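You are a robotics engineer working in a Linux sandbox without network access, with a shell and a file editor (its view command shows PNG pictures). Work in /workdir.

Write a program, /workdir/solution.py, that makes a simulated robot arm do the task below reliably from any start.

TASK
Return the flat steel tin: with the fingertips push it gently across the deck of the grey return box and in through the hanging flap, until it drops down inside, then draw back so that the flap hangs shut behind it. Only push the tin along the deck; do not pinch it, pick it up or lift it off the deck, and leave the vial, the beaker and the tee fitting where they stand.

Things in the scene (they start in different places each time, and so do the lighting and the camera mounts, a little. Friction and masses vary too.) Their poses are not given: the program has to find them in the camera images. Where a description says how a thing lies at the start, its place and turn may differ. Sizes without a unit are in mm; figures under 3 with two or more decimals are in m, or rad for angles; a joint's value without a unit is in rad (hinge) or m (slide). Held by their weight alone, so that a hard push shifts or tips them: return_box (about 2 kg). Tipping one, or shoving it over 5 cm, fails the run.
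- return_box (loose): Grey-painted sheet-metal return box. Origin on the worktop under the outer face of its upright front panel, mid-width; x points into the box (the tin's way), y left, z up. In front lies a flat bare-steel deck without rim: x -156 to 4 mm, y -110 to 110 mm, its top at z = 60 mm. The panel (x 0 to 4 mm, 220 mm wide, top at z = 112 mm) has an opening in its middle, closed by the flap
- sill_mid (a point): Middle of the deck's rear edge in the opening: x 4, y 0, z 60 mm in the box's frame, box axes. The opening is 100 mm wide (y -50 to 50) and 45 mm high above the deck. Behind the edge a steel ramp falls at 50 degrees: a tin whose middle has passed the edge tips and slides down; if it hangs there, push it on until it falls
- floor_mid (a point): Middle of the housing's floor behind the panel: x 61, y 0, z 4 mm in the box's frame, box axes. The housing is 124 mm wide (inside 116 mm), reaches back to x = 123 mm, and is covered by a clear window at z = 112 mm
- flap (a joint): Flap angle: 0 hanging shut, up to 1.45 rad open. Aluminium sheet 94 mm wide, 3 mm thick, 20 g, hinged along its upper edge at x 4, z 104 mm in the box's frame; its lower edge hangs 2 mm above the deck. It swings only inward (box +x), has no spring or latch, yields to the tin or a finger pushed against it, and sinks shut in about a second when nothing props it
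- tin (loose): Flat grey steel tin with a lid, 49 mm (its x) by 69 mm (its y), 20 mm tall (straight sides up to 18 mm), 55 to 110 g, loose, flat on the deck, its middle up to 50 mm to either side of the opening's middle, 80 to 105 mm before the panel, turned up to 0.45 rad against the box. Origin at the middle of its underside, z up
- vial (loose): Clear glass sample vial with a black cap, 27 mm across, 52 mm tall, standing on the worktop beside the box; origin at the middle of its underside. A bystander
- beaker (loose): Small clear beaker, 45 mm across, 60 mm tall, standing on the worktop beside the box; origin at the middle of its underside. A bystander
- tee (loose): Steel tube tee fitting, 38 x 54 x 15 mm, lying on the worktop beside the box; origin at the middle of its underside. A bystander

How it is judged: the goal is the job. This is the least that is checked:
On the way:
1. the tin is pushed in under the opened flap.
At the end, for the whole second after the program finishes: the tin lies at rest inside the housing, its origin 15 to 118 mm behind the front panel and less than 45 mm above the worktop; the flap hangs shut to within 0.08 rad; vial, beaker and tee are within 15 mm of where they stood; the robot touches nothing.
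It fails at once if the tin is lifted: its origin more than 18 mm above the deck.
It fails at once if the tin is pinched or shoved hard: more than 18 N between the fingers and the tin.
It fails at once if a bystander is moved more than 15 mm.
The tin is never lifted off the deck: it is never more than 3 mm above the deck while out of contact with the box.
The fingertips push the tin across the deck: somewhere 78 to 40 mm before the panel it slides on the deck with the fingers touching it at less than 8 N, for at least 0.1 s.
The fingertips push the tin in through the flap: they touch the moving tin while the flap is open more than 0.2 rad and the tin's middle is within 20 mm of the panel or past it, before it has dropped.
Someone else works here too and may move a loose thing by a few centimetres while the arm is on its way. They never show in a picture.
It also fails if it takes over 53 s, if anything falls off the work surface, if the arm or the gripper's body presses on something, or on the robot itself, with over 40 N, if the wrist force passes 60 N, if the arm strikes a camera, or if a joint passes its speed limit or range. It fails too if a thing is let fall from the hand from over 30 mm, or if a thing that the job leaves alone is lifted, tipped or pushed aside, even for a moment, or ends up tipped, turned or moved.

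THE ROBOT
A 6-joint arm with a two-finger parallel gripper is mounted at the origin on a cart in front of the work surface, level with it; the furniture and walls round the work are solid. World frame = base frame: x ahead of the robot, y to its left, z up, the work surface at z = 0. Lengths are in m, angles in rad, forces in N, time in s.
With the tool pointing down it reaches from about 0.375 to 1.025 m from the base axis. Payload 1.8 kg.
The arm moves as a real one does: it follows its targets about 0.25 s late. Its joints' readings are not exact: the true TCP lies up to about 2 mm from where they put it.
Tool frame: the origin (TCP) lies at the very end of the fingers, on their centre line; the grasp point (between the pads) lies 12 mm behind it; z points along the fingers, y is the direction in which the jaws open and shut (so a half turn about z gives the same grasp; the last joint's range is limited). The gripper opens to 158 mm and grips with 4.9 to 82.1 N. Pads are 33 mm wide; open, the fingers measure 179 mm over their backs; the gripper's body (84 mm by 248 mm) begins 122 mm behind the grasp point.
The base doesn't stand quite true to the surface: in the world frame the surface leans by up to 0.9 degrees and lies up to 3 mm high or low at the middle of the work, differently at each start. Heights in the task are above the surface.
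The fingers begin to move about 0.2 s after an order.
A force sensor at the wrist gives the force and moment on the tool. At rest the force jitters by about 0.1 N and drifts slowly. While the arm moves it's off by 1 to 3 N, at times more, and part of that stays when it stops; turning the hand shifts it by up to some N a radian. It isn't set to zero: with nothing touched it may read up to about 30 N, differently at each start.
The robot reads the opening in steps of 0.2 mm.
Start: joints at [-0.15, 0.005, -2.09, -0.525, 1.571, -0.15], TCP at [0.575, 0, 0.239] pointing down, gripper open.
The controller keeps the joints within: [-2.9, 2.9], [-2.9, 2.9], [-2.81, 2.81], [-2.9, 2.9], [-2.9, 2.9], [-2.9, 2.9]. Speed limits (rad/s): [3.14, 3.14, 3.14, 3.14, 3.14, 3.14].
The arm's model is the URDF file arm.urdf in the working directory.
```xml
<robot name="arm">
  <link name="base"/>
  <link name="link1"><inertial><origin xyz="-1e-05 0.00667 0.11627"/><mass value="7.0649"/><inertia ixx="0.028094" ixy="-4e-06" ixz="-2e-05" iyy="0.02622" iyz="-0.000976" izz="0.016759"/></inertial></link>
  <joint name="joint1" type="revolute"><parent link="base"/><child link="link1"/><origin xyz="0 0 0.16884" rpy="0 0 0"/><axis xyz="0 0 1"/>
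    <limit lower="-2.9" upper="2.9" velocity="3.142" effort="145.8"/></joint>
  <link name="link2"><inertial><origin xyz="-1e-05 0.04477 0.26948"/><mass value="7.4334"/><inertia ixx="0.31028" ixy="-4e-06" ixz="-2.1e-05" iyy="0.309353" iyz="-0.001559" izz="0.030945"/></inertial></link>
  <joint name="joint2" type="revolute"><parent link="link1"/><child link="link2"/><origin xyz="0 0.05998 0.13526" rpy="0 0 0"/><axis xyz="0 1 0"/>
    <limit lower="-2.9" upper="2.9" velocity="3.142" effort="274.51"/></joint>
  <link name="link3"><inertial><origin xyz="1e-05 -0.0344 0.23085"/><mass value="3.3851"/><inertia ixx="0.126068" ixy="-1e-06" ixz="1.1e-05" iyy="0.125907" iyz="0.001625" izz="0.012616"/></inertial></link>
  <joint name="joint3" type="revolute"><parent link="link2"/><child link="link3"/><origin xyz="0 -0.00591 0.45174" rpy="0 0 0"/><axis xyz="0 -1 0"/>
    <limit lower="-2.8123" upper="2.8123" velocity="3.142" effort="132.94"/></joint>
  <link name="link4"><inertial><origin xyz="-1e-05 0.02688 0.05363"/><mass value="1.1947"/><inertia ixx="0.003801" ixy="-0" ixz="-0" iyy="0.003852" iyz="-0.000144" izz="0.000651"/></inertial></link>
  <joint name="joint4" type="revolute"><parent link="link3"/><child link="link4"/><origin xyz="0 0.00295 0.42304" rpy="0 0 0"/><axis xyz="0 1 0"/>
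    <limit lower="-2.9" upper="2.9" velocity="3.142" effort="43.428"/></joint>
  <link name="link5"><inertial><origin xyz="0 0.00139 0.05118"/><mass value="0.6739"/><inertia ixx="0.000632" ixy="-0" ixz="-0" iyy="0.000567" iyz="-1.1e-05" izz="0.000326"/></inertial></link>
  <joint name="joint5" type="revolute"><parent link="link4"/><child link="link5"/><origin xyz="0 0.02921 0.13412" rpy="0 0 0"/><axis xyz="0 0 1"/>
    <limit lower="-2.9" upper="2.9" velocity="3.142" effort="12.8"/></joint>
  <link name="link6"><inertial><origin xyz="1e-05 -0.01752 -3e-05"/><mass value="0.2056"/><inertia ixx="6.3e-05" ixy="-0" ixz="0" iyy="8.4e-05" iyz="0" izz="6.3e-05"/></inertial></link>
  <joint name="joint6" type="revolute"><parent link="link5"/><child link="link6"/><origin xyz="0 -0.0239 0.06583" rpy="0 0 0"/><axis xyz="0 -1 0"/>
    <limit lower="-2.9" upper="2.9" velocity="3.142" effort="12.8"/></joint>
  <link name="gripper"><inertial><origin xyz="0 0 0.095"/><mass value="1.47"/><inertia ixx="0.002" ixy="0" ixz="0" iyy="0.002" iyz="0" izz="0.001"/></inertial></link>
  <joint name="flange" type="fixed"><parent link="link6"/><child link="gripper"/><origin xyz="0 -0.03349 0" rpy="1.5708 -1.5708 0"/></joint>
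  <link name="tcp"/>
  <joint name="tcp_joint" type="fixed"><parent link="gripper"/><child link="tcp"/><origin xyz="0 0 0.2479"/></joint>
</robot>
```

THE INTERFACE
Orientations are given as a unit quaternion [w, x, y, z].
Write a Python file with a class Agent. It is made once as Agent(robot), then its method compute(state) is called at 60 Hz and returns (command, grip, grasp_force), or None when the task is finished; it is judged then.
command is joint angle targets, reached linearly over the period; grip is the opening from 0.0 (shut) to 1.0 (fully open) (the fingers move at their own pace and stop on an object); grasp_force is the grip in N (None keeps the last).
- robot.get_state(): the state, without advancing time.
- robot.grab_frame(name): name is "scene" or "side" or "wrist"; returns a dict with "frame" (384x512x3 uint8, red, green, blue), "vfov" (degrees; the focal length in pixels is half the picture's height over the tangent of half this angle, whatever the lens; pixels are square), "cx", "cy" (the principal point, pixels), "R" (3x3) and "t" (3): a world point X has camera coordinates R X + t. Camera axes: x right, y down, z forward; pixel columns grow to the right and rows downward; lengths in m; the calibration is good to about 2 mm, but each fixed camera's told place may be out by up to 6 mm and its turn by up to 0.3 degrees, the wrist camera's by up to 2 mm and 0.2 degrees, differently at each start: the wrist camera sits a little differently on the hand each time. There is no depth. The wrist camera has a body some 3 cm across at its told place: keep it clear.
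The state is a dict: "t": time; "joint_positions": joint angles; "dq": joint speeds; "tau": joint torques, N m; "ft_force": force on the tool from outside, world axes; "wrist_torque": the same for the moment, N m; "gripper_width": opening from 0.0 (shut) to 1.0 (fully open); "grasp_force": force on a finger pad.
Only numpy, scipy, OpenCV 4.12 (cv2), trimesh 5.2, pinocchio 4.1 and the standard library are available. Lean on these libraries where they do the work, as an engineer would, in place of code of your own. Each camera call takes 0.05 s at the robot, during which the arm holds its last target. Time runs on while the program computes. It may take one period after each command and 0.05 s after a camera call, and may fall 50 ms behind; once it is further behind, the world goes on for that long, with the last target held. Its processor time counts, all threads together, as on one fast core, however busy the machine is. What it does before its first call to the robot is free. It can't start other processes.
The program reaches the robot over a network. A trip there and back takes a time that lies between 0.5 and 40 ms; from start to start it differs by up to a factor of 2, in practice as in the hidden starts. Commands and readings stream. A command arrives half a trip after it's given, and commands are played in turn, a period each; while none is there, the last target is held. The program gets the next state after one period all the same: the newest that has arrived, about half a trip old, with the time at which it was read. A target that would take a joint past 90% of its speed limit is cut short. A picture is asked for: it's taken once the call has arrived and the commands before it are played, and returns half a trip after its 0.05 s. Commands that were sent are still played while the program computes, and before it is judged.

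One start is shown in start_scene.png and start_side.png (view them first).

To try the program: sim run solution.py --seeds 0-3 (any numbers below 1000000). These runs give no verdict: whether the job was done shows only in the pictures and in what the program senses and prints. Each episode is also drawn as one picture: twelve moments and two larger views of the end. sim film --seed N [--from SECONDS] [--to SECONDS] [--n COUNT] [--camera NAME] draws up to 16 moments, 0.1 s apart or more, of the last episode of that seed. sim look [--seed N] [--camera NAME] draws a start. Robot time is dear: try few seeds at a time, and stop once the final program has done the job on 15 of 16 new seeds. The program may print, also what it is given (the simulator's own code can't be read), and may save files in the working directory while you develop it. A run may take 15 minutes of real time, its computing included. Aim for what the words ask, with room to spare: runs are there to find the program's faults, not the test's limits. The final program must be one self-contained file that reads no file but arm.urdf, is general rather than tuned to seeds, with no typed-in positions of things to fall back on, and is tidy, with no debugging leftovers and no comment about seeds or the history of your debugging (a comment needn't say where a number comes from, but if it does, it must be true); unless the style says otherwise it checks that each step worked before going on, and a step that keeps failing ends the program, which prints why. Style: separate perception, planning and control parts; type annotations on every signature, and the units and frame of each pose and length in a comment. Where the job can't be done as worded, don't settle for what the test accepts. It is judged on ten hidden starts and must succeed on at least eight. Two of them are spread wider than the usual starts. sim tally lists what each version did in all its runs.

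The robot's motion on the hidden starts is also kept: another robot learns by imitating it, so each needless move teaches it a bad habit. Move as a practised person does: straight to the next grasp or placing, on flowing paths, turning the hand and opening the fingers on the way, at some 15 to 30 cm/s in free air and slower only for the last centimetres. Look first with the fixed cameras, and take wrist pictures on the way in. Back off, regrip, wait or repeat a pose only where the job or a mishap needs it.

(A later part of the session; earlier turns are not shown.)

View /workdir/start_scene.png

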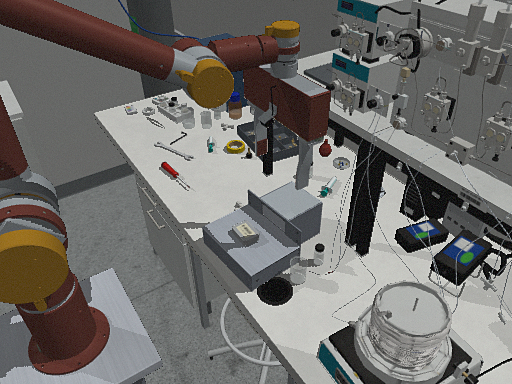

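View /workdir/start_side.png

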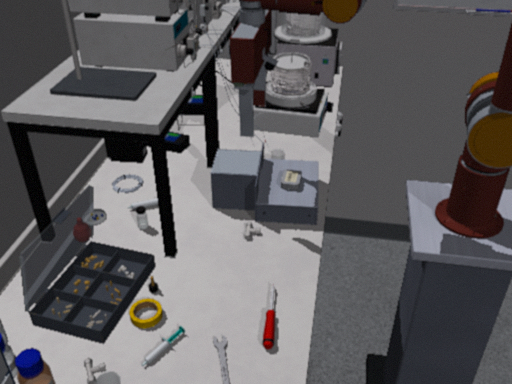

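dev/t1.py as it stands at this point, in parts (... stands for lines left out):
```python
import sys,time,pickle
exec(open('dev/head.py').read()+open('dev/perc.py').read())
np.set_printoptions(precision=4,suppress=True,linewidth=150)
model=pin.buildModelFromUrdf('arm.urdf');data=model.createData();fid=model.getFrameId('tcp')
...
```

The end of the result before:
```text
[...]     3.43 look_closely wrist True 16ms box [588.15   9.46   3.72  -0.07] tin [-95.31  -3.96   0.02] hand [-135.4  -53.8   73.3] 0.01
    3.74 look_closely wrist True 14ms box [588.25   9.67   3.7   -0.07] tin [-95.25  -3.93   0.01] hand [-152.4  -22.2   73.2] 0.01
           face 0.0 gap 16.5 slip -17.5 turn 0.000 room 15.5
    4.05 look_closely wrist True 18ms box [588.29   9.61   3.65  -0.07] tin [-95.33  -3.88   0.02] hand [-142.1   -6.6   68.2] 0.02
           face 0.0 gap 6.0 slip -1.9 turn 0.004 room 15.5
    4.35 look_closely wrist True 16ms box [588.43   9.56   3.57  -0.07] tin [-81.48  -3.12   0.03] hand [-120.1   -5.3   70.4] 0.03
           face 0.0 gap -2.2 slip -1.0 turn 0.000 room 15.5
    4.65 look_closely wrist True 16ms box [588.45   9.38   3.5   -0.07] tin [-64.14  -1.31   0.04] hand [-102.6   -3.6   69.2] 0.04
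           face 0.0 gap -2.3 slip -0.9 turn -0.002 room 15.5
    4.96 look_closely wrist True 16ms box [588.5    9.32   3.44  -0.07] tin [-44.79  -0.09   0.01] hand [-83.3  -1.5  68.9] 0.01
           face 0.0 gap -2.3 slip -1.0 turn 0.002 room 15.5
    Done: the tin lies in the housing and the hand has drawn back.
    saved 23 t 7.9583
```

```bash
cd /workdir; python - <<'E'
def cut(s,a,b,new):
    i=s.index(a); j=s.index(b,i) if b else len(s); return s[:i]+new+s[j:]
def rep(s,a,b):
    assert a in s,a; return s.replace(a,b)
s=open('dev/track.py').read()
s=cut(s,'    def follow_tin','    def look_closely','''    def follow_tin(self, view: View) -> bool:
        """Update the tin from a picture, searching ever wider round its last pose."""
        before = self.tin
        for reach in (np.array([0.032, 0.032, 0.35]), np.array([0.064, 0.064, 0.5])):  # m, m, rad
            if self.find_tin([view], before, reach) and np.all(np.abs(self.tin - before) < 0.8 * reach):
                return True
        return self.find_tin([view], *self.WHOLE_DECK)

''')
s=rep(s,'''        tin, score = self.finder.search(views, self.box, near, reach)
        if score < self.MIN_TIN_SCORE:''','''        tin, score = self.finder.search(views, self.box, near, reach)
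        if score < self.MIN_TIN_SCORE or not (DECK_FRONT_X < tin[0] < 0 and abs(tin[1]) < DECK_HALF_Y):''')
s=rep(s,"if it shows within","if it shows on the deck within").replace('''of a planar pose (box frame)."""
        tin, score''','''of a planar pose
        (box frame)."""
        tin, score''')
s=rep(s,'''    PLACE_SIGMA = {"scene": 0.005, "side": 0.005, "wrist": 0.0002}  # m, relative to the hand's frame
''','''    # How far each camera's place may be corrected (m); the wrist camera serves as the reference.
    PLACE_SIGMA = {"scene": 0.005, "side": 0.005, "wrist": 0.0002}
''')
s=rep(s,"# middle, reach; box frame","# middle, reach (box frame)")
open('dev/track.py','w').write(s)
s=open('dev/ctrl.py').read()
s=rep(s,"Scene(lambda name: robot.grab_frame(name))","Scene(robot.grab_frame)")
s=cut(s,'''            misses = 0 if self.scene.look_closely()''','    def push_in','''            before = self.scene.tin
            misses = 0 if self.scene.look_closely() else misses + 1
            if misses > 1:
                raise Mishap("lost sight of the tin while pushing it")
            if not misses:
                slip = self.check_contact(face, before, slip)

    def check_contact(self, face: Face, before: Array, slip: float) -> float:
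        """Make sure from the latest picture that the tin is flush with the fingers, or still waits
        for them at its earlier planar pose (box frame). Returns the slip (m) brought up to date."""
        hand = flatten(np.linalg.solve(self.scene.box, self.scene.tool))
        gap, seen_slip, turn = face.gap_slip_turn(self.scene.tin, hand)
        if gap > 0.005:
            if np.linalg.norm((self.scene.tin - before)[:2]) > MOVED:
                raise Mishap("the tin has moved away from the fingers")
            return slip
        if gap < -0.010 or abs(seen_slip) > 0.014 or abs(turn) > 0.4:
            raise Mishap("the tin has slipped on the fingers")
        return seen_slip

''')
s=rep(s,"np.linalg.norm(change[:2]) < 0.012","np.linalg.norm(change[:2]) < MOVED")
open('dev/ctrl.py','w').write(s)
s=open('dev/track.py').read();s=rep(s,"np.linalg.norm(change[:2]) < 0.012","np.linalg.norm(change[:2]) < MOVED");open('dev/track.py','w').write(s)
s=open('dev/perc.py').read();s=rep(s,"EDGE_SLOPE = 0.03","MOVED = 0.012  # m; a thing seen further than this from its last place has been moved\nEDGE_SLOPE = 0.03");open('dev/perc.py','w').write(s)
E
sh dev/build.sh; awk 'length>110{print FILENAME": "FNR": "length}' solution.py; cat solution.py | sed -n '1,420p'
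```

```bash
cd /workdir; sed -n '421,$p' solution.py
```

```text
solution.py: 218: 111
solution.py: 293: 111
solution.py: 708: 111
"""Return the flat tin: push it across the return box's deck and in through the flap.

Lengths are in m, angles in rad, forces in N and times in s unless a comment says otherwise.
Frames (a pose is a 4x4 matrix, a planar pose is x, y, yaw):
  world  the robot's base: x ahead, y left, z up
  box    on the worktop under the panel's outer face: x into the box, y left, z up
  tin    middle of the tin's underside: x along its short side, z up
  tool   the end of the fingers: z along them, y the way the jaws open
"""
from __future__ import annotations

from dataclasses import dataclass, replace
from typing import Any, Callable, Generator, Optional

import cv2
import numpy as np
import pinocchio as pin
from scipy.ndimage import gaussian_filter1d
from scipy.optimize import lsq_linear
from scipy.spatial.transform import Rotation

cv2.setNumThreads(1)

Array = np.ndarray

# Box, in the box frame (m).
DECK_Z, DECK_FRONT_X, DECK_HALF_Y = 0.060, -0.156, 0.110
PANEL_THICKNESS, BOX_TOP_Z = 0.004, 0.112
HOUSING_BACK_X, HOUSING_HALF_Y = 0.123, 0.062
OPENING_HALF_Y, FLOOR_Z = 0.050, 0.004
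# Tin and the cream label on its lid, in the tin frame (m).
TIN_HALF = np.array([0.0245, 0.0345])
TIN_HEIGHT, TIN_CORNER_RADIUS = 0.020, 0.008
LABEL_HALF, PRINT_HALF = np.array([0.015, 0.025]), np.array([0.009, 0.020])
# Hand, in the tool frame (m).
MAX_OPENING, FINGER_HALF_WIDTH, FINGER_THICKNESS = 0.158, 0.0165, 0.0105


class TaskError(Exception):
    """A step has failed for good; the message says why."""


def rot2(angle: float) -> Array:
    """Planar rotation by an angle (rad)."""
    c, s = np.cos(angle), np.sin(angle)
    return np.array([[c, -s], [s, c]])


def lift(planar: Array, z: float) -> Array:
    """Pose of a planar pose (m, m, rad) at height z (m), in the same frame."""
    pose = np.eye(4)
    pose[:2, :2], pose[:3, 3] = rot2(planar[2]), (planar[0], planar[1], z)
    return pose


def flatten(pose: Array) -> Array:
    """Planar pose (m, m, rad) of a pose, in the same frame."""
    return np.array([pose[0, 3], pose[1, 3], np.arctan2(pose[1, 0], pose[0, 0])])


def apply(pose: Array, points: Array) -> Array:
    """Points (m) of a pose's own frame, in its parent frame."""
    return points @ pose[:3, :3].T + pose[:3, 3]


# ---------------------------------------------------------------- perception

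Solid = tuple[Array, Array, Array]  # pose (world), lower and upper corner in that pose's frame (m)

MOVED = 0.012  # m; a thing seen further than this from its last place has been moved
EDGE_SLOPE = 0.03  # log brightness per pixel at which an edge counts half


def in_sight(eye: Array, points: Array, solids: list[Solid]) -> Array:
    """Which points no solid hides from an eye (all world, m)."""
    seen = np.ones(len(points), bool)
    for pose, low, high in solids:
        origin = (eye - pose[:3, 3]) @ pose[:3, :3]
        rays = (points - eye) @ pose[:3, :3] + 1e-12
        a, b = (low - origin) / rays, (high - origin) / rays
        enter, leave = np.minimum(a, b).max(axis=1), np.maximum(a, b).min(axis=1)
        seen &= ~((enter < leave) & (enter < 1) & (leave > 0))
    return seen


class View:
    """One calibrated picture."""

    def __init__(self, shot: dict[str, Any], place_sigma: float) -> None:
        """place_sigma: how far the camera's told place may be out (m)."""
        frame = np.asarray(shot["frame"])
        focal = 0.5 * frame.shape[0] / np.tan(np.radians(shot["vfov"]) / 2)  # pixels
        self.lens = np.array([[focal, 0, shot["cx"]], [0, focal, shot["cy"]], [0, 0, 1]])
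        self.rotation = np.asarray(shot["R"], float)  # world to camera
        self.centre = -self.rotation.T @ np.asarray(shot["t"], float)  # world (m)
        self.place_sigma = place_sigma
        self.hand: list[Solid] = []  # parts of the robot that may block the picture
        # In log colour an edge is as strong in shadow as in full light.
        self.log_rgb = cv2.LUT(frame, np.log(np.arange(256, dtype=np.float32) + 12))
        self.grey = cv2.transform(self.log_rgb, np.full((1, 3), 1 / 3))

    @property
    def pose(self) -> Array:
        """The camera's pose (world)."""
        return np.block([[self.rotation.T, self.centre[:, None]], [np.zeros(3), 1.0]])

    def project(self, points: Array) -> Array:
        """Pixels of world points (m)."""
        rays = (points - self.centre) @ (self.lens @ self.rotation).T
        return rays[..., :2] / np.maximum(rays[..., 2:], 1e-6)

    def sees(self, points: Array, solids: list[Solid]) -> Array:
        """Which world points (m) are in the picture and hidden by neither a solid nor the hand."""
        pixels = self.project(points)
        framed = np.all((pixels > 4) & (pixels < np.array(self.grey.shape[::-1]) - 5), axis=1)
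        return framed & in_sight(self.centre, points, solids + self.hand)

    def rectify(self, image: Array, plane: Array, low: Array, size: Array, cell: float) -> Array:
        """The image drawn on the xy plane of a world pose: rows run along x and columns along y
        from the corner `low` (m), `size` cells of `cell` (m) each way."""
        corner = apply(plane, np.array([low[0], low[1], 0.0])) - self.centre
        warp = self.lens @ self.rotation @ np.c_[plane[:3, 1] * cell, plane[:3, 0] * cell, corner]
        return cv2.warpPerspective(image, warp, (int(size[1]), int(size[0])),
                                   flags=cv2.INTER_LINEAR | cv2.WARP_INVERSE_MAP,
                                   borderMode=cv2.BORDER_REPLICATE)


def hand_solids(tool: Array, opening: float) -> list[Solid]:
    """Blocks that cover the hand in pictures, for a tool pose (world) and an opening (m)."""
    solids = [(tool, np.array([-0.031, -0.124, -0.21]), np.array([0.031, 0.124, -0.156]))]
    width = FINGER_HALF_WIDTH + 0.001
    for near, far, thickness in ((0.001, -0.04, 0.014), (-0.04, -0.156, 0.022)):
        inner, outer = opening / 2 - 0.002, opening / 2 + thickness
        solids.append((tool, np.array([-width, inner, far]), np.array([width, outer, near])))
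        solids.append((tool, np.array([-width, -outer, far]), np.array([width, -inner, near])))
    return solids


def box_solids(box: Array) -> list[Solid]:
    """The deck, panel and housing of a box pose (world), shrunk so as not to hide their own edges."""
    blocks = (((DECK_FRONT_X, -DECK_HALF_Y, 0), (PANEL_THICKNESS, DECK_HALF_Y, DECK_Z)),
              ((0, -DECK_HALF_Y, 0), (PANEL_THICKNESS, DECK_HALF_Y, BOX_TOP_Z)),
              ((0, -HOUSING_HALF_Y, 0), (HOUSING_BACK_X, HOUSING_HALF_Y, BOX_TOP_Z)))
    return [(box, np.add(low, 3e-4), np.subtract(high, 3e-4)) for low, high in blocks]


def tin_solid(tin: Array) -> Solid:
    """Block round a tin pose (world)."""
    return tin, np.r_[-TIN_HALF - 0.002, 0], np.r_[TIN_HALF + 0.002, TIN_HEIGHT]


@dataclass(frozen=True)
class Edges:
    """Short pieces of a thing's straight edges, in the thing's own frame."""
    points: Array  # middles (m)
    steps: Array  # from each middle to the piece's end (m)

    @staticmethod
    def along(lines: list[tuple[tuple[float, ...], tuple[float, ...]]], spacing: float) -> Edges:
        """Cut lines, given by their ends (m), into pieces about `spacing` (m) long."""
        points, steps = [], []
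        for start, end in np.array(lines, float):
            count = max(1, round(np.linalg.norm(end - start) / spacing))
            step = (end - start) / count
            points += [start + (i + 0.5) * step for i in range(count)]
            steps += [step / 2] * count
        return Edges(np.array(points), np.array(steps))


def box_edges(spacing: float) -> Edges:
    """The box's edges in pieces of `spacing` (m), box frame."""
    front, back, wide, narrow = DECK_FRONT_X, HOUSING_BACK_X, DECK_HALF_Y, HOUSING_HALF_Y
    sheet, top = PANEL_THICKNESS, BOX_TOP_Z
    lines = [((front, -wide, z), (front, wide, z)) for z in (0, DECK_Z)]
    lines += [((back, -narrow, z), (back, narrow, z)) for z in (0, top)]
    lines += [((0, -wide, z), (0, wide, z)) for z in (DECK_Z, top)]
    lines += [((x, -narrow, top), (x, narrow, top)) for x in (sheet, back - sheet)]
    for s in (-1, 1):
        lines += [((sheet, s * (narrow - sheet), top), (back, s * (narrow - sheet), top))]
        lines += [((front, s * wide, z), (0, s * wide, z)) for z in (0, DECK_Z)]
        lines += [((sheet, s * narrow, z), (back, s * narrow, z)) for z in (0, top)]
        lines += [((sheet, s * narrow, z), (sheet, s * wide, z)) for z in (0, top)]
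        lines += [((front, s * wide, 0), (front, s * wide, DECK_Z)),
                  ((back, s * narrow, 0), (back, s * narrow, top)),
                  ((sheet, s * wide, 0), (sheet, s * wide, top))]
    return Edges.along(lines, spacing)


def tin_edges(spacing: float) -> Edges:
    """The straight edges of the tin's lid and label in pieces of `spacing` (m), tin frame."""
    lines = []
    for (x, y), corner, z in ((LABEL_HALF, 0.001, TIN_HEIGHT),
                              (TIN_HALF - 0.0007, TIN_CORNER_RADIUS, TIN_HEIGHT - 0.0007)):
        for s in (-1, 1):
            lines += [((s * x, corner - y, z), (s * x, y - corner, z)),
                      ((corner - x, s * y, z), (x - corner, s * y, z))]
    return Edges.along(lines, spacing)


BOX_EDGES, TIN_EDGES = box_edges(0.012), tin_edges(0.006)


def match_edges(view: View, points: Array, steps: Array, reach: int) -> tuple[Array, Array, Array]:
    """The strongest few edges up to `reach` pixels to either side of each piece (world, m).

    Returns the pieces' picture normals, the edges' offsets along them (pixels) and their
    strengths (0 to 1)."""
    pixels = view.project(points)
    along = view.project(points + steps) - pixels
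    normals = along[:, ::-1] * (1, -1) / (np.linalg.norm(along, axis=1, keepdims=True) + 1e-9)
    offsets = np.arange(-reach - 1.5, reach + 1.6, 0.5)
    profile = 0
    for share in (-0.8, -0.4, 0.0, 0.4, 0.8):
        grid = (pixels + share * along)[:, None] + offsets[:, None] * normals[:, None]
        profile = profile + cv2.remap(view.log_rgb, grid.astype(np.float32), None, cv2.INTER_LINEAR)
    slope = np.sqrt(np.mean((profile[:, 3:] - profile[:, :-3]) ** 2, axis=2)) / (5 * 1.5)
    before, middle, after = slope[:, :-2], slope[:, 1:-1], slope[:, 2:]
    strength = middle**2 / (middle**2 + EDGE_SLOPE**2) * (middle / (middle.max(axis=1)[:, None] + 1e-6)) ** 0.3
    strength *= (middle >= before) & (middle >= after)
    peaks = offsets[2:-3] + 0.25 + np.clip(
        0.25 * (before - after) / np.minimum(before - 2 * middle + after, -1e-6), -0.25, 0.25)
    best = np.argsort(-strength, axis=1)[:, :3]
    return normals, np.take_along_axis(peaks, best, 1), np.take_along_axis(strength, best, 1)


def edge_rows(view: View, pose: Array, points: Array, normals: Array) -> Array:
    """Pixels that world points (m) move along their normals per unit shift (m) and turn (rad)
    of a world pose, about the pose's own axes."""
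    pixels = view.project(points)
    per_metre = np.stack([np.sum((view.project(points + 1e-4 * axis) - pixels) * normals, axis=1)
                          for axis in pose[:3, :3].T], axis=1) / 1e-4
    return np.c_[per_metre, np.cross((points - pose[:3, 3]) @ pose[:3, :3], per_metre)]


def nudge(pose: Array, change: Array) -> Array:
    """A pose shifted (m) and turned (rad) along its own axes."""
    step = np.eye(4)
    step[:3, :3], step[:3, 3] = Rotation.from_rotvec(change[3:]).as_matrix(), change[:3]
    return pose @ step


def search_box(views: list[View], near: Array, reach: Array) -> Array:
    """Box pose (world) whose level edges best fit the pictures, within `reach` (m, m, rad)
    of the world pose `near`."""
    cell, margin = 0.004, 0.2
    edges = box_edges(0.022)
    half = np.ceil((reach[:2] + margin) / cell).astype(int)
    pad = int(margin / cell)
    layers = []
    for view in views:
        seen = view.sees(apply(near, edges.points), box_solids(near)) & (edges.steps[:, 2] == 0)
        for z in (0.0, DECK_Z, BOX_TOP_Z):
            flat = view.rectify(view.grey, near @ lift(np.zeros(3), z), -half * cell,
                                4 * half + 1, cell / 2)
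            flat = cv2.pyrDown(flat)
            slopes = cv2.Sobel(flat, -1, 0, 1, scale=1 / 8), cv2.Sobel(flat, -1, 1, 0, scale=1 / 8)
            level = seen & np.isclose(edges.points[:, 2], z)
            layers.append((slopes, slopes[0] ** 2 + slopes[1] ** 2 + 0.02**2,
                           edges.points[level, :2], edges.steps[level, 0] != 0))
    best_score, best = -1.0, near
    for yaw in np.arange(-reach[2], reach[2] + 1e-6, 0.05):
        score = np.zeros(2 * (half - pad) + 1, np.float32)
        c, s = float(np.cos(yaw)), float(np.sin(yaw))
        for (slope_x, slope_y), energy, points, lengthwise in layers:
            fits = [cv2.blur((across**2 / energy) ** 2, (2, 2))
                    for across in (c * slope_x + s * slope_y, c * slope_y - s * slope_x)]
            cells = np.rint(points @ rot2(yaw).T / cell).astype(int) + pad
            for (i, j), kind in zip(cells.tolist(), lengthwise.tolist()):
                score += fits[kind][i:i + score.shape[0], j:j + score.shape[1]]
        score = cv2.blur(score, (2, 2))
        if score.max() > best_score:
            place = (np.array(np.unravel_index(score.argmax(), score.shape)) - 1 - half + pad) * cell
            best_score, best = score.max(), near @ lift(np.r_[place, yaw], 0.0)
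    return best


def fit_box(views: list[View], box: Array, sigma: Array, reaches: tuple[int, ...],
            blockers: list[Solid]) -> tuple[Array, float]:
    """Refine a box pose (world), trusted to `sigma` (m and rad, box axes), on the pictures' edges,
    and correct the cameras' places with it. `reaches` are the search widths (pixels) in turn.

    Returns the pose and its support: the lesser share of lengthwise and of other edges that fit."""
    sigmas = np.concatenate([sigma] + [np.full(3, view.place_sigma) for view in views])
    total = np.zeros(len(sigmas))
    visible = [view.sees(apply(box, BOX_EDGES.points), box_solids(box) + blockers) for view in views]
    if min(seen.sum() for seen in visible) < 10:
        return box, 0.0
    lengthwise = np.concatenate([BOX_EDGES.steps[seen, 0] != 0 for seen in visible])
    for reach in reaches:
        rows, offsets, strengths = [], [], []
        for k, (view, seen) in enumerate(zip(views, visible)):
            points = apply(box, BOX_EDGES.points[seen])
            normals, offset, strength = match_edges(view, points, BOX_EDGES.steps[seen] @ box[:3, :3].T, reach)
            row = np.zeros((len(points), len(sigmas)))
            row[:, :6] = edge_rows(view, box, points, normals)
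            row[:, 6 + 3 * k:9 + 3 * k] = -row[:, :3]
            rows.append(row)
            offsets.append(offset)
            strengths.append(strength)
        change, on_edge = solve_robustly(np.vstack(rows), np.vstack(offsets), np.vstack(strengths),
                                         reach, sigmas, total)
        total += change
        for k, view in enumerate(views):
            view.centre = view.centre + box[:3, :3] @ change[6 + 3 * k:9 + 3 * k]
        box = nudge(box, change[:6])
    return box, min(on_edge[kind].sum() / max(kind.sum(), 1) for kind in (lengthwise, ~lengthwise))


def solve_robustly(rows: Array, offsets: Array, strengths: Array, reach: int, sigmas: Array,
                   so_far: Array) -> tuple[Array, Array]:
    """Change that lays most pieces on one of their edges (pixels) and keeps `so_far` + change near
    zero on the scale of `sigmas`; also which pieces then lie on an edge."""
    change = np.zeros(len(sigmas))
    for scale in np.geomspace(0.7 * reach, max(0.6, reach / 5), 6):
        odds = strengths * np.exp(-0.5 * ((offsets - (rows @ change)[:, None]) / scale) ** 2)
        odds /= odds.sum(axis=1, keepdims=True) + 0.3
        change = np.linalg.solve((rows.T * odds.sum(axis=1)) @ rows + np.diag(sigmas**-2.0),
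                                 rows.T @ (odds * offsets).sum(axis=1) - so_far / sigmas**2)
    on_edge = (np.abs(offsets - (rows @ change)[:, None]) < 1.2) & (strengths > 0.25)
    return change, on_edge.any(axis=1)


class TinFinder:
    """Finds the tin by its label's colour, the print on it and the outlines of label and lid."""

    CELL = 0.002  # m
    HALF = 22  # cells from a template's middle to its rim
    YAWS = np.arange(-1.52, 1.57, 0.08)  # rad, box frame

    def __init__(self) -> None:
        self.templates = [self.template(yaw) for yaw in self.YAWS]

    def template(self, yaw: float) -> Array:
        """Weights for the four cues round a tin turned by `yaw` (rad) in the box frame."""
        axis = np.arange(-self.HALF, self.HALF + 1) * self.CELL
        spot = np.abs(np.stack(np.meshgrid(axis, axis, indexing="ij"), axis=-1) @ rot2(yaw))

        def within(half: Array) -> Array:
            return np.prod(np.clip((half - spot) / self.CELL + 0.5, 0, 1), axis=-1)

        def contrast(inner: Array, outer: Array) -> Array:
            return inner / inner.sum() - (outer - inner) / (outer - inner).sum()

        lid, outline = within(TIN_HALF - 0.003), 0
        for half in (LABEL_HALF, TIN_HALF):
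            near = np.exp(-0.5 * ((spot - half) / 0.0015) ** 2) * (spot < half)[..., ::-1]
            outline = outline + near[..., 0] - near[..., 1]
        outline = outline / np.abs(outline).sum()
        return np.dstack([contrast(within(LABEL_HALF), lid), contrast(within(PRINT_HALF), lid),
                          outline * np.cos(2 * yaw), outline * np.sin(2 * yaw)]).astype(np.float32)

    def cues(self, view: View, lid_plane: Array, low: Array, size: Array) -> Array:
        """Yellowness, dark print and edge direction (two parts) on the plane of the lid (world),
        for `size` cells from the corner `low` (m, on that plane)."""
        fine = view.rectify(view.log_rgb, lid_plane, low, 2 * size - 1, self.CELL / 2)
        grey = cv2.transform(fine, np.full((1, 3), 1 / 3))
        ink = cv2.morphologyEx(grey, cv2.MORPH_BLACKHAT, np.ones((7, 7), np.uint8))
        flat = cv2.pyrDown(fine)
        yellow = cv2.transform(flat, np.array([[0.2, 0.8, -1.0]]))
        yellow = np.clip((yellow - np.median(yellow)) / 0.2, -1, 1.5)
        dx, dy = cv2.Sobel(flat, -1, 0, 1, scale=1 / 8), cv2.Sobel(flat, -1, 1, 0, scale=1 / 8)
        xx, yy, xy = (cv2.transform(p, np.full((1, 3), 1 / 3)) for p in (dx * dx, dy * dy, dx * dy))
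        energy = xx + yy + 0.02**2
        return np.dstack([yellow, cv2.pyrDown(np.minimum(ink / 0.08, 1.8)),
                          2 * (xx - yy) / energy, 4 * xy / energy])

    def search(self, views: list[View], box: Array, near: Array, reach: Array) -> tuple[Array, float]:
        """Best planar tin pose (box frame) within `reach` (m, m, rad) of `near`, and its score."""
        half = np.ceil(reach[:2] / self.CELL).astype(int)
        size, low = 2 * (half + self.HALF) + 1, near[:2] - (half + self.HALF) * self.CELL
        lid_plane = box @ lift(np.zeros(3), DECK_Z + TIN_HEIGHT)
        coarse = np.stack(np.meshgrid(*(np.linspace(0, n - 1, n // 3) for n in size), [0.0],
                                      indexing="ij"), axis=-1)[:, :, 0] * self.CELL + np.r_[low, 0]
        total, count = 0, 0
        for view in views:
            seen = view.sees(apply(lid_plane, coarse.reshape(-1, 3)), box_solids(box))
            seen = cv2.resize(seen.reshape(coarse.shape[:2]).astype(np.float32), size[::-1].tolist())
            total = total + self.cues(view, lid_plane, low, size) * seen[..., None]
            count = count + seen[..., None]
        cues = (total / np.maximum(count, 1)).astype(np.float32)
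        best_score, best = -np.inf, near
        for yaw, template in zip(self.YAWS, self.templates):
            if abs(yaw - near[2]) <= reach[2]:
                _, score, _, (j, i) = cv2.minMaxLoc(cv2.matchTemplate(cues, template, cv2.TM_CCORR))
                if score > best_score:
                    best_score, best = score, np.r_[near[:2] + ((i, j) - half) * self.CELL, yaw]
        return best, best_score

    @staticmethod
    def fit(views: list[View], box: Array, tin: Array) -> Array:
        """Refine a planar tin pose (box frame) on the edges of lid and label."""
        sigmas, total = np.array([0.004, 0.004, 0.1]), np.zeros(3)  # m, m, rad (tin frame)
        for reach in (3, 2):
            pose = box @ lift(tin, DECK_Z)
            points, steps = apply(pose, TIN_EDGES.points), TIN_EDGES.steps @ pose[:3, :3].T
            rows, offsets, strengths = [], [], []
            for view in views:
                normals, offset, strength = match_edges(view, points, steps, reach)
                rows.append(edge_rows(view, pose, points, normals)[:, [0, 1, 5]])
                offsets.append(offset)
                strengths.append(strength * view.sees(points, box_solids(box))[:, None])
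            change, _ = solve_robustly(np.vstack(rows), np.vstack(offsets), np.vstack(strengths),
                                       reach, sigmas, total)
            total += change
            tin = flatten(lift(tin, 0) @ lift(change, 0))
        return tin


class HousingWatch:
    """Judges from a series of wrist pictures, taken from above the deck, how things stand inside."""

    WINDOW = 5  # pictures

    def __init__(self) -> None:
        self.profiles: list[Array] = []
        self.contrast, self.flap_shut = 1.0, False

    def add(self, view: View, box: Array) -> None:
        """Take in a picture of the box at a pose (world)."""
        # Through the milky window: how much brighter the floor's middle is than its sides,
```

```text
        # from beyond a tin that hangs on the sill to the back wall.
        cell, first = 0.001, 0.057  # m; box x (m)
        wall = round((HOUSING_BACK_X - PANEL_THICKNESS - first) / cell)
        floor = view.rectify(view.grey, box @ lift(np.zeros(3), FLOOR_Z), np.array([first, -0.054]),
                             np.array([wall + 9, 109]), cell)
        self.contrast = max(floor[wall - 7:wall - 3].mean() - floor[wall + 4:].mean(), 0.02)
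        middle = floor[:wall - 4, 29:80].mean(axis=1)
        sides = np.hstack([floor[:wall - 4, :9], floor[:wall - 4, -9:]]).mean(axis=1)
        profile = gaussian_filter1d(middle, 1.5) - gaussian_filter1d(sides, 3)
        self.profiles = self.profiles[1 - self.WINDOW:] + [profile - profile.mean()]
        # A shut flap fills the opening with one tone; under an open one the sill or the tin shows.
        upright = nudge(box, np.array([PANEL_THICKNESS / 2, 0, 0, 0, -np.pi / 2, 0]))
        flap = view.rectify(view.grey, upright, np.array([DECK_Z + 0.015, -0.03]), np.array([14, 61]), cell)
        self.flap_shut = bool(np.ptp(np.median(flap, axis=1)) < 0.12)

    @property
    def still(self) -> bool:
        """Whether the latest pictures agree, so that nothing rocks on the floor."""
        return len(self.profiles) == self.WINDOW and np.ptp(self.profiles, axis=0).max() < 0.009

    @property
    def shows_tin(self) -> bool:
        """Whether the floor is more uneven than a bare one, against its contrast to the wall."""
        return np.ptp(np.mean(self.profiles, axis=0)) > 0.25 * self.contrast


class Scene:
    """Keeps track of the box and the tin."""

    # How far each camera's place may be corrected (m); the wrist camera serves as the reference.
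    PLACE_SIGMA = {"scene": 0.005, "side": 0.005, "wrist": 0.0002}
    WHOLE_DECK = np.array([-0.086, 0.0, 0.0]), np.array([0.074, 0.10, 1.3])  # middle, reach (box frame)
    MIN_BOX_SUPPORT, SURE_BOX_SUPPORT, MIN_TIN_SCORE = 0.6, 0.85, 1.12

    def __init__(self, grab: Callable[[str], dict[str, Any]]) -> None:
        self.grab, self.finder = grab, TinFinder()
        self.box, self.tin_pose, self.tool = np.eye(4), np.eye(4), np.eye(4)  # world
        self.opening = MAX_OPENING  # of the gripper (m)
        self.mount: Optional[Array] = None  # the tool's pose in the wrist camera's frame
        self.fixed_eyes: dict[str, Array] = {}  # the fixed cameras' corrected places (world, m)

    @property
    def tin(self) -> Array:
        """Planar pose of the tin (box frame)."""
        return flatten(np.linalg.solve(self.box, self.tin_pose))

    def take(self, name: str) -> View:
        """Take a picture; a wrist picture also tells where the tool was at that moment."""
        view = View(self.grab(name), self.PLACE_SIGMA[name])
        if name == "wrist":
            if self.mount is None:
                self.mount = np.linalg.solve(view.pose, self.tool)
            self.tool = view.pose @ self.mount
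        view.centre = self.fixed_eyes.get(name, view.centre)
        view.hand = hand_solids(self.tool, self.opening)
        return view

    def survey(self) -> bool:
        """Find box and tin anywhere in front of the robot with all cameras, the hand standing still.
        Tells whether both were found."""
        views = {name: self.take(name) for name in self.PLACE_SIGMA}
        everything = list(views.values())
        ahead = lift(np.array([0.65, 0.0, 0.0]), 0.0)  # about the middle of the arm's reach (world)
        box = search_box(everything, ahead, np.array([0.22, 0.35, 0.8]))
        box, support = fit_box(everything, box, np.array([0.02, 0.02, 0.003, 0.008, 0.008, 0.1]),
                               (7, 5, 3, 2, 2), [])
        if support < self.MIN_BOX_SUPPORT:
            return False
        self.box = box
        self.fixed_eyes = {name: view.centre for name, view in views.items() if name != "wrist"}
        return self.find_tin(everything, *self.WHOLE_DECK)

    def find_tin(self, views: list[View], near: Array, reach: Array) -> bool:
        """Update the tin if it shows on the deck within `reach` (m, m, rad) of a planar pose
        (box frame)."""
        tin, score = self.finder.search(views, self.box, near, reach)
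        if score < self.MIN_TIN_SCORE or not (DECK_FRONT_X < tin[0] < 0 and abs(tin[1]) < DECK_HALF_Y):
            return False
        self.tin_pose = self.box @ lift(self.finder.fit(views, self.box, tin), DECK_Z)
        return True

    def follow_box(self, view: View) -> bool:
        """Update the box from a wrist picture, searching for it if it has been moved."""
        # Height and lean hardly change, so they are averaged over several pictures.
        sigma = np.array([0.005, 0.005, 0.0002, 0.0007, 0.0007, 0.05])
        blockers = [tin_solid(self.tin_pose)]
        box, support = fit_box([view], self.box, sigma, (3, 2), blockers)
        if support < self.SURE_BOX_SUPPORT:
            found = search_box([view], self.box, np.array([0.06, 0.06, 0.3]))
            found, found_support = fit_box([view], found, sigma, (7, 4, 2), blockers)
            if found_support > support:
                box, support = found, found_support
        if support >= self.MIN_BOX_SUPPORT:
            self.box = box
        return support >= self.MIN_BOX_SUPPORT

    def cameras_by_sight(self) -> list[str]:
        """The cameras by how much of the tin the hand leaves them; of clear ones the wrist's first."""
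        points = apply(self.tin_pose, TIN_EDGES.points)
        hand = hand_solids(self.tool, self.opening)
        eyes = {"wrist": (self.tool @ np.linalg.inv(self.mount))[:3, 3], **self.fixed_eyes}
        return sorted(eyes, key=lambda name: -min(in_sight(eyes[name], points, hand).mean(), 0.8))

    def follow_tin(self, view: View) -> bool:
        """Update the tin from a picture, searching ever wider round its last pose."""
        before = self.tin
        for reach in (np.array([0.032, 0.032, 0.35]), np.array([0.064, 0.064, 0.5])):  # m, m, rad
            if self.find_tin([view], before, reach) and np.all(np.abs(self.tin - before) < 0.8 * reach):
                return True
        return self.find_tin([view], *self.WHOLE_DECK)

    def look_closely(self) -> bool:
        """Update box and tin from a wrist picture. Tells whether both were seen."""
        view = self.take("wrist")
        return self.follow_box(view) and self.follow_tin(view)

    def look_from_afar(self, name: str) -> bool:
        """See with a fixed camera whether the tin has been moved, and if so the box with it.
        Tells whether they were seen."""
        before = self.tin_pose
        if not self.follow_tin(self.take(name)):
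            return False
        change = flatten(np.linalg.solve(before, self.tin_pose))
        if np.linalg.norm(change[:2]) < MOVED and abs(change[2]) < 0.15:
            self.tin_pose = before  # within what a fixed camera can be out by
            return True
        return self.follow_box(self.take("wrist"))

    def look(self) -> bool:
        """Update the scene with the clearest camera, or failing that the next clearest.
        Tells whether the tin was seen."""
        return any(self.look_closely() if name == "wrist" else self.look_from_afar(name)
                   for name in self.cameras_by_sight()[:2])

    def look_inside(self, watch: HousingWatch) -> None:
        """Add a wrist picture to a watch on the housing."""
        view = self.take("wrist")
        self.follow_box(view)
        watch.add(view, self.box)


# ------------------------------------------------------------------ planning
# A hand pose is the tool's x, y, z (m), yaw and tilt (rad); tilt swings the fingertips forward.
# In this part all poses are in the box frame.

TILT = 0.14  # rad; keeps the fingers' shafts off the panel and the camera off the shelf behind
TIP_CLEARANCE = 0.0065  # m from the deck to the fingers' lowest corner
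PUSH_Z = DECK_Z + TIP_CLEARANCE + FINGER_HALF_WIDTH * np.sin(TILT)  # m
OVER_TIN_Z = PUSH_Z + TIN_HEIGHT + 0.004  # m; from here up the fingers pass over the tin
HOP_Z = OVER_TIN_Z + 0.015  # m; the least height from which a descent starts
STANDOFF = 0.018  # m between fingers and tin as they come down
JAMB_ROOM = 0.010  # m wanted between the tin and either side of the opening
GATE_X = -0.032  # m; the tin is to be lined up when its middle gets here
DROP_X = 0.019  # m; the tin's middle at the end of the push, well past the sill
FRICTION_RADIUS = 0.036  # m; the torque that turns the tin over the force that slides it
MAX_CRAB = 0.4  # sideways per forward travel which the fingers' friction can give the tin


@dataclass(frozen=True)
class Face:
    """A way to push the tin with a flat contact."""
    heading: float  # direction of the push (rad, tin frame)
    depth: float  # from the pushed side to the tin's middle (m)
    finger: float  # from the tool's origin to the pushed side (m)
    span: float  # usable half length of the contact (m)
    opening: float  # of the gripper (m)
    z: float  # height of the tool's origin (m, box frame)

    def hand_offset(self, gap: float = 0.0, slip: float = 0.0) -> Array:
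        """Planar hand pose (tin frame) a gap (m) short of the side, `slip` (m) left of its middle."""
        return np.r_[rot2(self.heading) @ (-self.depth - self.finger - gap, slip), 0.0]

    def tin_at(self, hand: Array, slip: float) -> Array:
        """Planar pose of a tin that lies flush against a planar hand pose, with a slip (m)."""
        return flatten(lift(hand, 0) @ np.linalg.inv(lift(self.hand_offset(0.0, slip), 0)))

    def gap_slip_turn(self, tin: Array, hand: Array) -> Array:
        """Gap (m), slip (m) and turn (rad) of a planar hand pose against a planar tin pose."""
        offset = flatten(np.linalg.solve(lift(tin, 0), lift(hand, 0)))
        along, slip = offset[:2] @ rot2(self.heading)
        return np.array([-along - self.depth - self.finger, slip, offset[2]])


# From behind with both fingertips, too close together to take the tin between them;
# from the side with the back of the shut fingers, a little higher as they may overhang the beaker.
REAR = Face(0.0, TIN_HALF[0], FINGER_HALF_WIDTH * np.cos(TILT), 0.020, 0.032, PUSH_Z)
LEFT = Face(-np.pi / 2, TIN_HALF[1], FINGER_THICKNESS + 0.001, 0.011, 0.002, PUSH_Z + 0.002)
RIGHT = replace(LEFT, heading=np.pi / 2)


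def hand_at(tin: Array, offset: Array, z: float) -> Array:
    """Hand pose at height z (m) for a planar tin pose and a planar offset in the tin frame."""
    x, y, yaw = flatten(lift(tin, 0) @ lift(offset, 0))
    return np.array([x, y, z, yaw, TILT])


def plan_slide(tin: Array, face: Face) -> Array:
    """Planar tin poses along a push on a face that keeps the tin flush with the fingers.

    A rear push ends past the sill, a side push on the opening's middle line. The tin is steered
    by crabbing and by where along the contact the force acts; both are bounded."""
    start, lateral = tin[:2] @ rot2(face.heading)
    end = max(DROP_X if face is REAR else 0.0, start + 0.001)
    count = 14
    step = (end - start) / count
    along = start + step * np.arange(1, count + 1)
    summed = np.tril(np.ones((count, count))) * step
    turn = np.c_[-face.depth * MAX_CRAB * summed, face.span * summed] / FRICTION_RADIUS**2
    drift = (summed - step / 2 * np.eye(count)) @ turn + np.c_[MAX_CRAB * summed, 0 * summed]
    free_lateral = lateral + np.tan(tin[2]) * (along - start)
    if face is REAR:
        lined_up = np.clip((along - GATE_X) / step + 1, 0, 1)
        goal, lateral_weight, turn_weight = 0.0, lined_up / 0.002, lined_up / 0.06
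    else:
        last = np.eye(count)[-1]
        goal, lateral_weight, turn_weight = lateral, last / 0.003, last / 0.06
    rows = np.vstack([drift * lateral_weight[:, None], turn * turn_weight[:, None],
                      0.6 * np.eye(2 * count)])
    wanted = np.r_[(goal - free_lateral) * lateral_weight, -tin[2] * turn_weight, np.zeros(2 * count)]
    steering = lsq_linear(rows, wanted, bounds=(-1, 1), method="bvls").x
    places = np.c_[along, free_lateral + drift @ steering] @ rot2(face.heading).T
    return np.vstack([tin, np.c_[places, tin[2] + turn @ steering]])


def jamb_clearance(slide: Array) -> float:
    """Least room (m) between the opening's sides and the tin over planar tin poses."""
    corners = (TIN_HALF - TIN_CORNER_RADIUS) * np.array([[1, 1], [1, -1], [-1, 1], [-1, -1]])
    centres = np.vstack([corners @ rot2(pose[2]).T + pose[:2] for pose in slide])
    at_panel = centres[centres[:, 0] > -TIN_CORNER_RADIUS - 0.003]
    return OPENING_HALF_Y - TIN_CORNER_RADIUS - np.abs(at_panel[:, 1]).max(initial=0.0)


def choose_face(tin: Array, room: float) -> Face:
    """Push from behind if that passes the opening with `room` (m) to spare, else centre the tin."""
    if abs(tin[1]) < 0.008 or jamb_clearance(plan_slide(tin, REAR)) >= room:
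        return REAR
    return LEFT if tin[1] > 0 else RIGHT


def rounded(corners: Array) -> Array:
    """A flowing path of hand poses from the first to the last corner, cutting those between."""
    for _ in range(3):
        cuts = np.stack([0.75 * corners[:-1] + 0.25 * corners[1:],
                         0.25 * corners[:-1] + 0.75 * corners[1:]], axis=1)
        corners = np.vstack([corners[0], cuts.reshape(-1, corners.shape[1]), corners[-1]])
    return corners


def plan_descent(hand: Array, tin: Array, face: Face) -> Array:
    """Hand poses that come down beside a face of the tin, rising over the tin first if need be."""
    over = hand_at(tin, face.hand_offset(STANDOFF), OVER_TIN_Z)
    corners = [hand]
    if hand[2] < HOP_Z:
        away = hand[:2] - tin[:2]
        clear = hand + np.r_[0.008 * away / np.linalg.norm(away), 0.006, 0, 0]
        corners += [clear, np.r_[clear[:2], HOP_Z, clear[3:]]]
    top = corners[-1]
    corners += [over + (top - over) * np.array([u**2, u**2, u, u**2, u**2]) for u in (0.75, 0.5, 0.25)]
    return rounded(np.array(corners + [over] + landing(tin, face)))


def landing(tin: Array, face: Face) -> list[Array]:
    """The last corners of a descent: down to pushing height, then towards the face."""
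    return [hand_at(tin, face.hand_offset(gap), face.z) for gap in (STANDOFF, 0.6 * STANDOFF)]


def plan_round_corner(hand: Array, tin: Array) -> Array:
    """Hand poses from a side of the tin round its corner to its rear, just above the deck."""
    beside = flatten(np.linalg.solve(lift(tin, 0), lift(hand[[0, 1, 3]], 0)))[1]
    wide, behind = beside + np.sign(beside) * 0.014, REAR.hand_offset(STANDOFF + 0.002)[0]
    spots = ((-0.006, wide), (-0.040, wide), (behind, 0.8 * wide), (behind, 0.15 * wide))
    corners = [hand_at(tin, np.array([x, y, 0.0]), PUSH_Z + 0.004) for x, y in spots]
    return rounded(np.array([hand] + corners + landing(tin, REAR)))


def plan_withdrawal(hand: Array) -> Array:
    """Hand poses back from the opening and up, to where the wrist camera sees into the housing."""
    return rounded(np.array([hand, [-0.050, hand[1], hand[2] + 0.004, hand[3], hand[4]],
< truncated lines 279-308 >
..., 0.40  # m from the base axis; m more per rad of tilt
FLAP_TIME, REST_TIMEOUT = 1.4, 5.0  # s from the end of the push: least and longest wait


class Mishap(Exception):
    """A step has gone wrong in a way that a fresh start can mend; the message says how."""


class Arm:
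    """Kinematics, and a target that glides along a path of hand poses (world)."""

    def __init__(self) -> None:
        self.model = pin.buildModelFromUrdf("arm.urdf")
        self.data, self.frame = self.model.createData(), self.model.getFrameId("tcp")
        self.joints = np.zeros(6)  # targets (rad)
        self.target = np.zeros(5)  # hand pose (world)
        self.speed = 0.0  # m/s
        self.follow(self.target[None], 0.0, 0.0)

    def tool(self, joints: Array) -> Array:
        """Tool pose (world) at joint angles (rad)."""
        pin.framesForwardKinematics(self.model, self.data, np.asarray(joints, float))
        return self.data.oMf[self.frame].homogeneous.copy()

    def stop_at(self, joints: Array) -> None:
        """Drop the path and put the target at joint angles (rad)."""
        tool = self.tool(joints)
        yaw, pitch, _ = Rotation.from_matrix(tool[:3, :3]).as_euler("ZYX")
        self.joints, self.target = np.array(joints, float), np.r_[tool[:3, 3], yaw, -pitch]
        self.speed = 0.0
        self.follow(self.target[None], 0.0, 0.0)

    def follow(self, path: Array, limits: Array | float, end_speed: float) -> None:
        """Go from the target along hand poses (world), within speed limits (m/s) for each."""
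        self.path = np.vstack([self.target, path])
        self.limits = np.broadcast_to(limits, len(path))[np.r_[0, :len(path)]].astype(float)
        self.limits[-1] = end_speed
        lengths = np.linalg.norm(np.diff(self.path, axis=0) * (1, 1, 1, 0.08, 0.15), axis=1)
        self.marks, self.progress = np.r_[0, np.cumsum(lengths + 1e-9)], 0.0  # m along the path

    def bend(self, change: Array) -> None:
        """Bend the rest of the path so that its end moves by a change of hand pose (world)."""
        ahead = self.marks > self.progress
        if ahead.any():
            share = np.minimum(1.5 * (self.marks[ahead] - self.progress) / self.remaining, 1)
            self.follow(self.path[ahead] + share[:, None] * change, self.limits[ahead], self.limits[-1])

    @property
    def remaining(self) -> float:
        """Path left for the target (m)."""
        return self.marks[-1] - self.progress

    def advance(self, duration: float) -> Array:
        """Move the target on for a time (s); returns the joint targets (rad)."""
        ahead = self.marks >= self.progress
        allowed = np.sqrt(self.limits[ahead] ** 2 + ACCELERATION * (self.marks[ahead] - self.progress))
        here = self.limits[max(np.argmax(ahead) - 1, 0)]
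        self.speed = min(self.speed + ACCELERATION * duration, allowed.min(), here)
        self.progress = min(self.progress + self.speed * duration, self.marks[-1])
        self.target = np.array([np.interp(self.progress, self.marks, column) for column in self.path.T])
        # Tilt draws the wrist towards the base, so close in the elbow's range allows less of it.
        tilt = min(self.target[4], (np.hypot(*self.target[:2]) - UPRIGHT_RADIUS) / TILT_LEVER)
        wanted = Rotation.from_euler("ZYX", [self.target[3], -tilt, np.pi]).as_matrix()
        for _ in range(3):
            tool = self.tool(self.joints)
            error = np.r_[self.target[:3] - tool[:3, 3], pin.log3(wanted @ tool[:3, :3].T)]
            jacobian = pin.computeFrameJacobian(self.model, self.data, self.joints, self.frame,
                                                pin.LOCAL_WORLD_ALIGNED)
            self.joints = self.joints + np.linalg.solve(jacobian, error)
        if np.any(np.abs(self.joints) > self.model.upperPositionLimit - 0.03):
            raise TaskError("the tin is out of the arm's reach")
        return self.joints


def reframe(pose: Array, hands: Array) -> Array:
    """Hand poses of a nearly level pose's own frame, in its parent frame."""
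    return np.concatenate([apply(pose, hands[..., :3]), hands[..., 3:] + (flatten(pose)[2], 0)], axis=-1)


class Agent:
    """Looks, centres the tin if it must, pushes it in, draws back and checks the result."""

    MAX_TRIES = 4

    def __init__(self, robot: Any) -> None:
        self.arm, self.scene = Arm(), Scene(robot.grab_frame)
        self.state: dict[str, Any] = {}
        self.opening, self.next_opening = MAX_OPENING, MAX_OPENING  # m, ordered now and next
        self.open_within = 0.0  # m of path left at which the next opening is ordered
        self.clock, self.last_look = 0.0, 0.0  # s
        self.force, self.force_zero = np.zeros(3), np.zeros(3)  # world (N)
        self.steps = self.run()

    def compute(self, state: dict[str, Any]) -> Optional[Command]:
        """The next command, or None when the work has ended."""
        self.state = state
        self.scene.tool = self.arm.tool(state["joint_positions"])
        self.scene.opening = state["gripper_width"] * MAX_OPENING
        try:
            return next(self.steps, None)
        except TaskError as error:
            print(f"Stopped: {error}.")
            return None

    @property
    def hand(self) -> Array:
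        """The arm's target as a hand pose (box frame)."""
        return reframe(np.linalg.inv(self.scene.box), self.arm.target)

    def follow(self, path: Array, limits: Array | float, end_speed: float) -> None:
        """Send the arm along hand poses (box frame) within speed limits (m/s)."""
        self.arm.follow(reframe(self.scene.box, path), limits, end_speed)

    def tick(self, lead: float = 0.0) -> Steps:
        """Give one command, `lead` (s) ahead of time; returns whether the hand feels a bump."""
        now = self.state["t"] + lead
        joints = self.arm.advance(float(np.clip(now - self.clock, 0.5 * PERIOD, LOOK_PAUSE)))
        self.clock = now
        if self.arm.remaining <= self.open_within:
            self.opening = self.next_opening
        yield joints, self.opening / MAX_OPENING, GRIP_FORCE
        self.force += 0.5 * (self.state["ft_force"] - self.force)
        self.force_zero += 0.01 * (self.force - self.force_zero)
        return np.linalg.norm(self.force - self.force_zero) > BUMP_FORCE

    def glide(self, looking: bool = True) -> Steps:
        """Move on until it is time to look, the path ends or the hand bumps into something.
        Returns "look", "end" or "bump"."""
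        while self.arm.remaining > 1e-4:
            due = looking and self.state["t"] - self.last_look >= LOOK_INTERVAL
            # Leading by half the picture's pause keeps the arm's mean speed through it.
            if (yield from self.tick(LOOK_PAUSE / 2 if due else 0.0)):
                self.arm.stop_at(self.state["joint_positions"])
                return "bump"
            if due:
                self.last_look = self.state["t"]
                return "look"
        return "end"

    def settle(self, duration: float) -> Steps:
        """Finish the path whatever the hand feels, then hold still for a time (s)."""
        while self.arm.remaining > 1e-4:
            yield from self.tick()
        until = self.state["t"] + duration
        while self.state["t"] <= until:
            yield from self.tick()

    def survey(self) -> Steps:
        """Find the box and the tin with all cameras."""
        for _ in range(3):
            if self.scene.survey():
                self.last_look = self.state["t"] + LOOK_INTERVAL  # state["t"] is from before the survey
                return
            yield from self.settle(0.2)
        raise TaskError("the box with the tin on its deck is not to be seen")

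    def descend(self, face: Face) -> None:
        """Send the fingers down beside a face of the tin."""
        path = plan_descent(self.hand, self.scene.tin, face)
        speeds = np.interp(path[:, 2], (PUSH_Z, OVER_TIN_Z, OVER_TIN_Z + 0.05),
                           (PUSH_SPEED, NEAR_SPEED, FREE_SPEED))
        self.follow(path, speeds, PUSH_SPEED)
        self.next_opening, self.open_within = face.opening, np.inf

    def round_corner(self) -> None:
        """Send the fingers from a side of the tin to its rear; they open once they are behind it."""
        self.follow(plan_round_corner(self.hand, self.scene.tin), ROUNDING_SPEED, PUSH_SPEED)
        self.next_opening, self.open_within = REAR.opening, 0.06

    def approach(self, face: Face) -> Steps:
        """Watch the tin while the fingers travel to a face of it, and follow it if it is moved.
        Returns the face reached."""
        misses = 0
        while (event := (yield from self.glide())) == "look":
            misses = 0 if self.scene.look() else misses + 1
            if misses > (1 if self.hand[2] > OVER_TIN_Z + 0.05 else 0):
                raise Mishap("lost sight of the tin on the way to it")
            tin = self.scene.tin
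            change = reframe(self.scene.box, landing(tin, face)[-1]) - self.arm.path[-1]
            still_good = face is not REAR or choose_face(tin, 0.7 * JAMB_ROOM) is REAR
            if still_good and np.linalg.norm(change[:2]) < MOVED:
                self.arm.bend(change)
            else:
                if self.hand[2] < HOP_Z:  # the arm is still higher than its target: keep it there
                    self.arm.stop_at(self.state["joint_positions"])
                face = choose_face(tin, JAMB_ROOM)
                self.descend(face)
        if event == "bump":
            raise Mishap("the fingers bumped into something on the way to the tin")
        return face

    def push(self, face: Face) -> Steps:
        """Push the tin on a face to the end of the stroke, steering by wrist pictures."""
        slip, misses = 0.0, 0
        while True:
            tin, hand = self.scene.tin, self.hand[[0, 1, 3]]
            if face.gap_slip_turn(tin, hand)[0] < 0:
                # The target runs ahead of the arm: plan from where it will have put the tin.
                tin = face.tin_at(hand, slip)
            slide = plan_slide(tin, face)
            if face is REAR and tin[0] < GATE_X and jamb_clearance(slide) < 0.3 * JAMB_ROOM:
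                raise Mishap("the tin would strike the panel")
            self.follow(np.array([hand_at(pose, face.hand_offset(0, slip), face.z) for pose in slide[1:]]),
                        PUSH_SPEED, 0.0)
            event = yield from self.glide(looking=face is not REAR or tin[0] < GATE_X)
            if event == "end":
                self.scene.tin_pose = self.scene.box @ lift(slide[-1], DECK_Z)
                return
            if event == "bump":
                if face is REAR and face.tin_at(self.hand[[0, 1, 3]], slip)[0] > -TIN_HALF[0] / 2:
                    return  # the tin is in the opening; the check that follows tells how it lies
                raise Mishap("the tin ran into something")
            before = self.scene.tin
            misses = 0 if self.scene.look_closely() else misses + 1
            if misses > 1:
                raise Mishap("lost sight of the tin while pushing it")
            if not misses:
                slip = self.check_contact(face, before, slip)

    def check_contact(self, face: Face, before: Array, slip: float) -> float:
        """Make sure from the latest picture that the tin is flush with the fingers, or still waits
        for them at its earlier planar pose (box frame). Returns the slip (m) brought up to date."""
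        hand = flatten(np.linalg.solve(self.scene.box, self.scene.tool))
        gap, seen_slip, turn = face.gap_slip_turn(self.scene.tin, hand)
        if gap > 0.005:
            if np.linalg.norm((self.scene.tin - before)[:2]) > MOVED:
                raise Mishap("the tin has moved away from the fingers")
            return slip
        if gap < -0.010 or abs(seen_slip) > 0.014 or abs(turn) > 0.4:
            raise Mishap("the tin has slipped on the fingers")
        return seen_slip

    def push_in(self) -> Steps:
        """Push the tin over the sill, first centring it from the side if it lies too far out."""
        face = choose_face(self.scene.tin, JAMB_ROOM)
        self.descend(face)
        for _ in range(self.MAX_TRIES):
            face = yield from self.approach(face)
            yield from self.push(face)
            if face is REAR:
                return
            face, self.last_look = REAR, self.state["t"]  # the next look finds the tin at rest
            self.round_corner()
        raise Mishap("the tin does not line up with the opening")

    def withdraw(self) -> Steps:
        """Draw back and watch until all is still.
        Tells whether the tin is down in the housing and the flap shut."""
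        yield from self.settle(ARM_LAG / 2)
        start = self.state["t"]
        self.follow(plan_withdrawal(self.hand), ROUNDING_SPEED, 0.0)
        yield from self.settle(ARM_LAG)
        watch = HousingWatch()
        while self.state["t"] < start + REST_TIMEOUT:
            self.scene.look_inside(watch)
            if self.state["t"] > start + FLAP_TIME and watch.still:
                if watch.flap_shut or not watch.shows_tin:
                    return watch.shows_tin
            yield from self.settle(PERIOD)
        if watch.shows_tin and watch.flap_shut:
            raise TaskError("the tin is in the housing but is not seen to come to rest")
        return False

    def finish(self) -> Steps:
        """Draw back and make sure that the tin has fallen, pushing it on if it hangs."""
        if (yield from self.withdraw()):
            return
        if self.scene.look_closely() and self.scene.tin[0] < -TIN_HALF[0] / 2:
            raise Mishap("the tin is still on the deck")
        print("The tin seems to hang in the opening; pushing it on.")
        self.follow(plan_deep_push(self.hand), PUSH_SPEED, 0.0)
        yield from self.glide(looking=False)
        if not (yield from self.withdraw()):
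            raise TaskError("even after a second push the tin is not seen inside with the flap shut")

    def run(self) -> Steps:
        """The whole job; after a mishap the hand backs off, and it starts over from a fresh look."""
        self.arm.stop_at(self.state["joint_positions"])
        self.force, self.force_zero = np.array(self.state["ft_force"]), np.array(self.state["ft_force"])
        for _ in range(self.MAX_TRIES):
            yield from self.survey()
            try:
                yield from self.push_in()
                yield from self.finish()
                print("Done: the tin lies in the housing and the hand has drawn back.")
                return
            except Mishap as mishap:
                print(f"Backing off: {mishap}.")
                self.arm.stop_at(self.state["joint_positions"])
                self.follow(plan_escape(self.hand, self.scene.tin), NEAR_SPEED, 0.0)
                yield from self.settle(2 * ARM_LAG)
        raise TaskError(f"{self.MAX_TRIES} tries have ended in mishaps")
```

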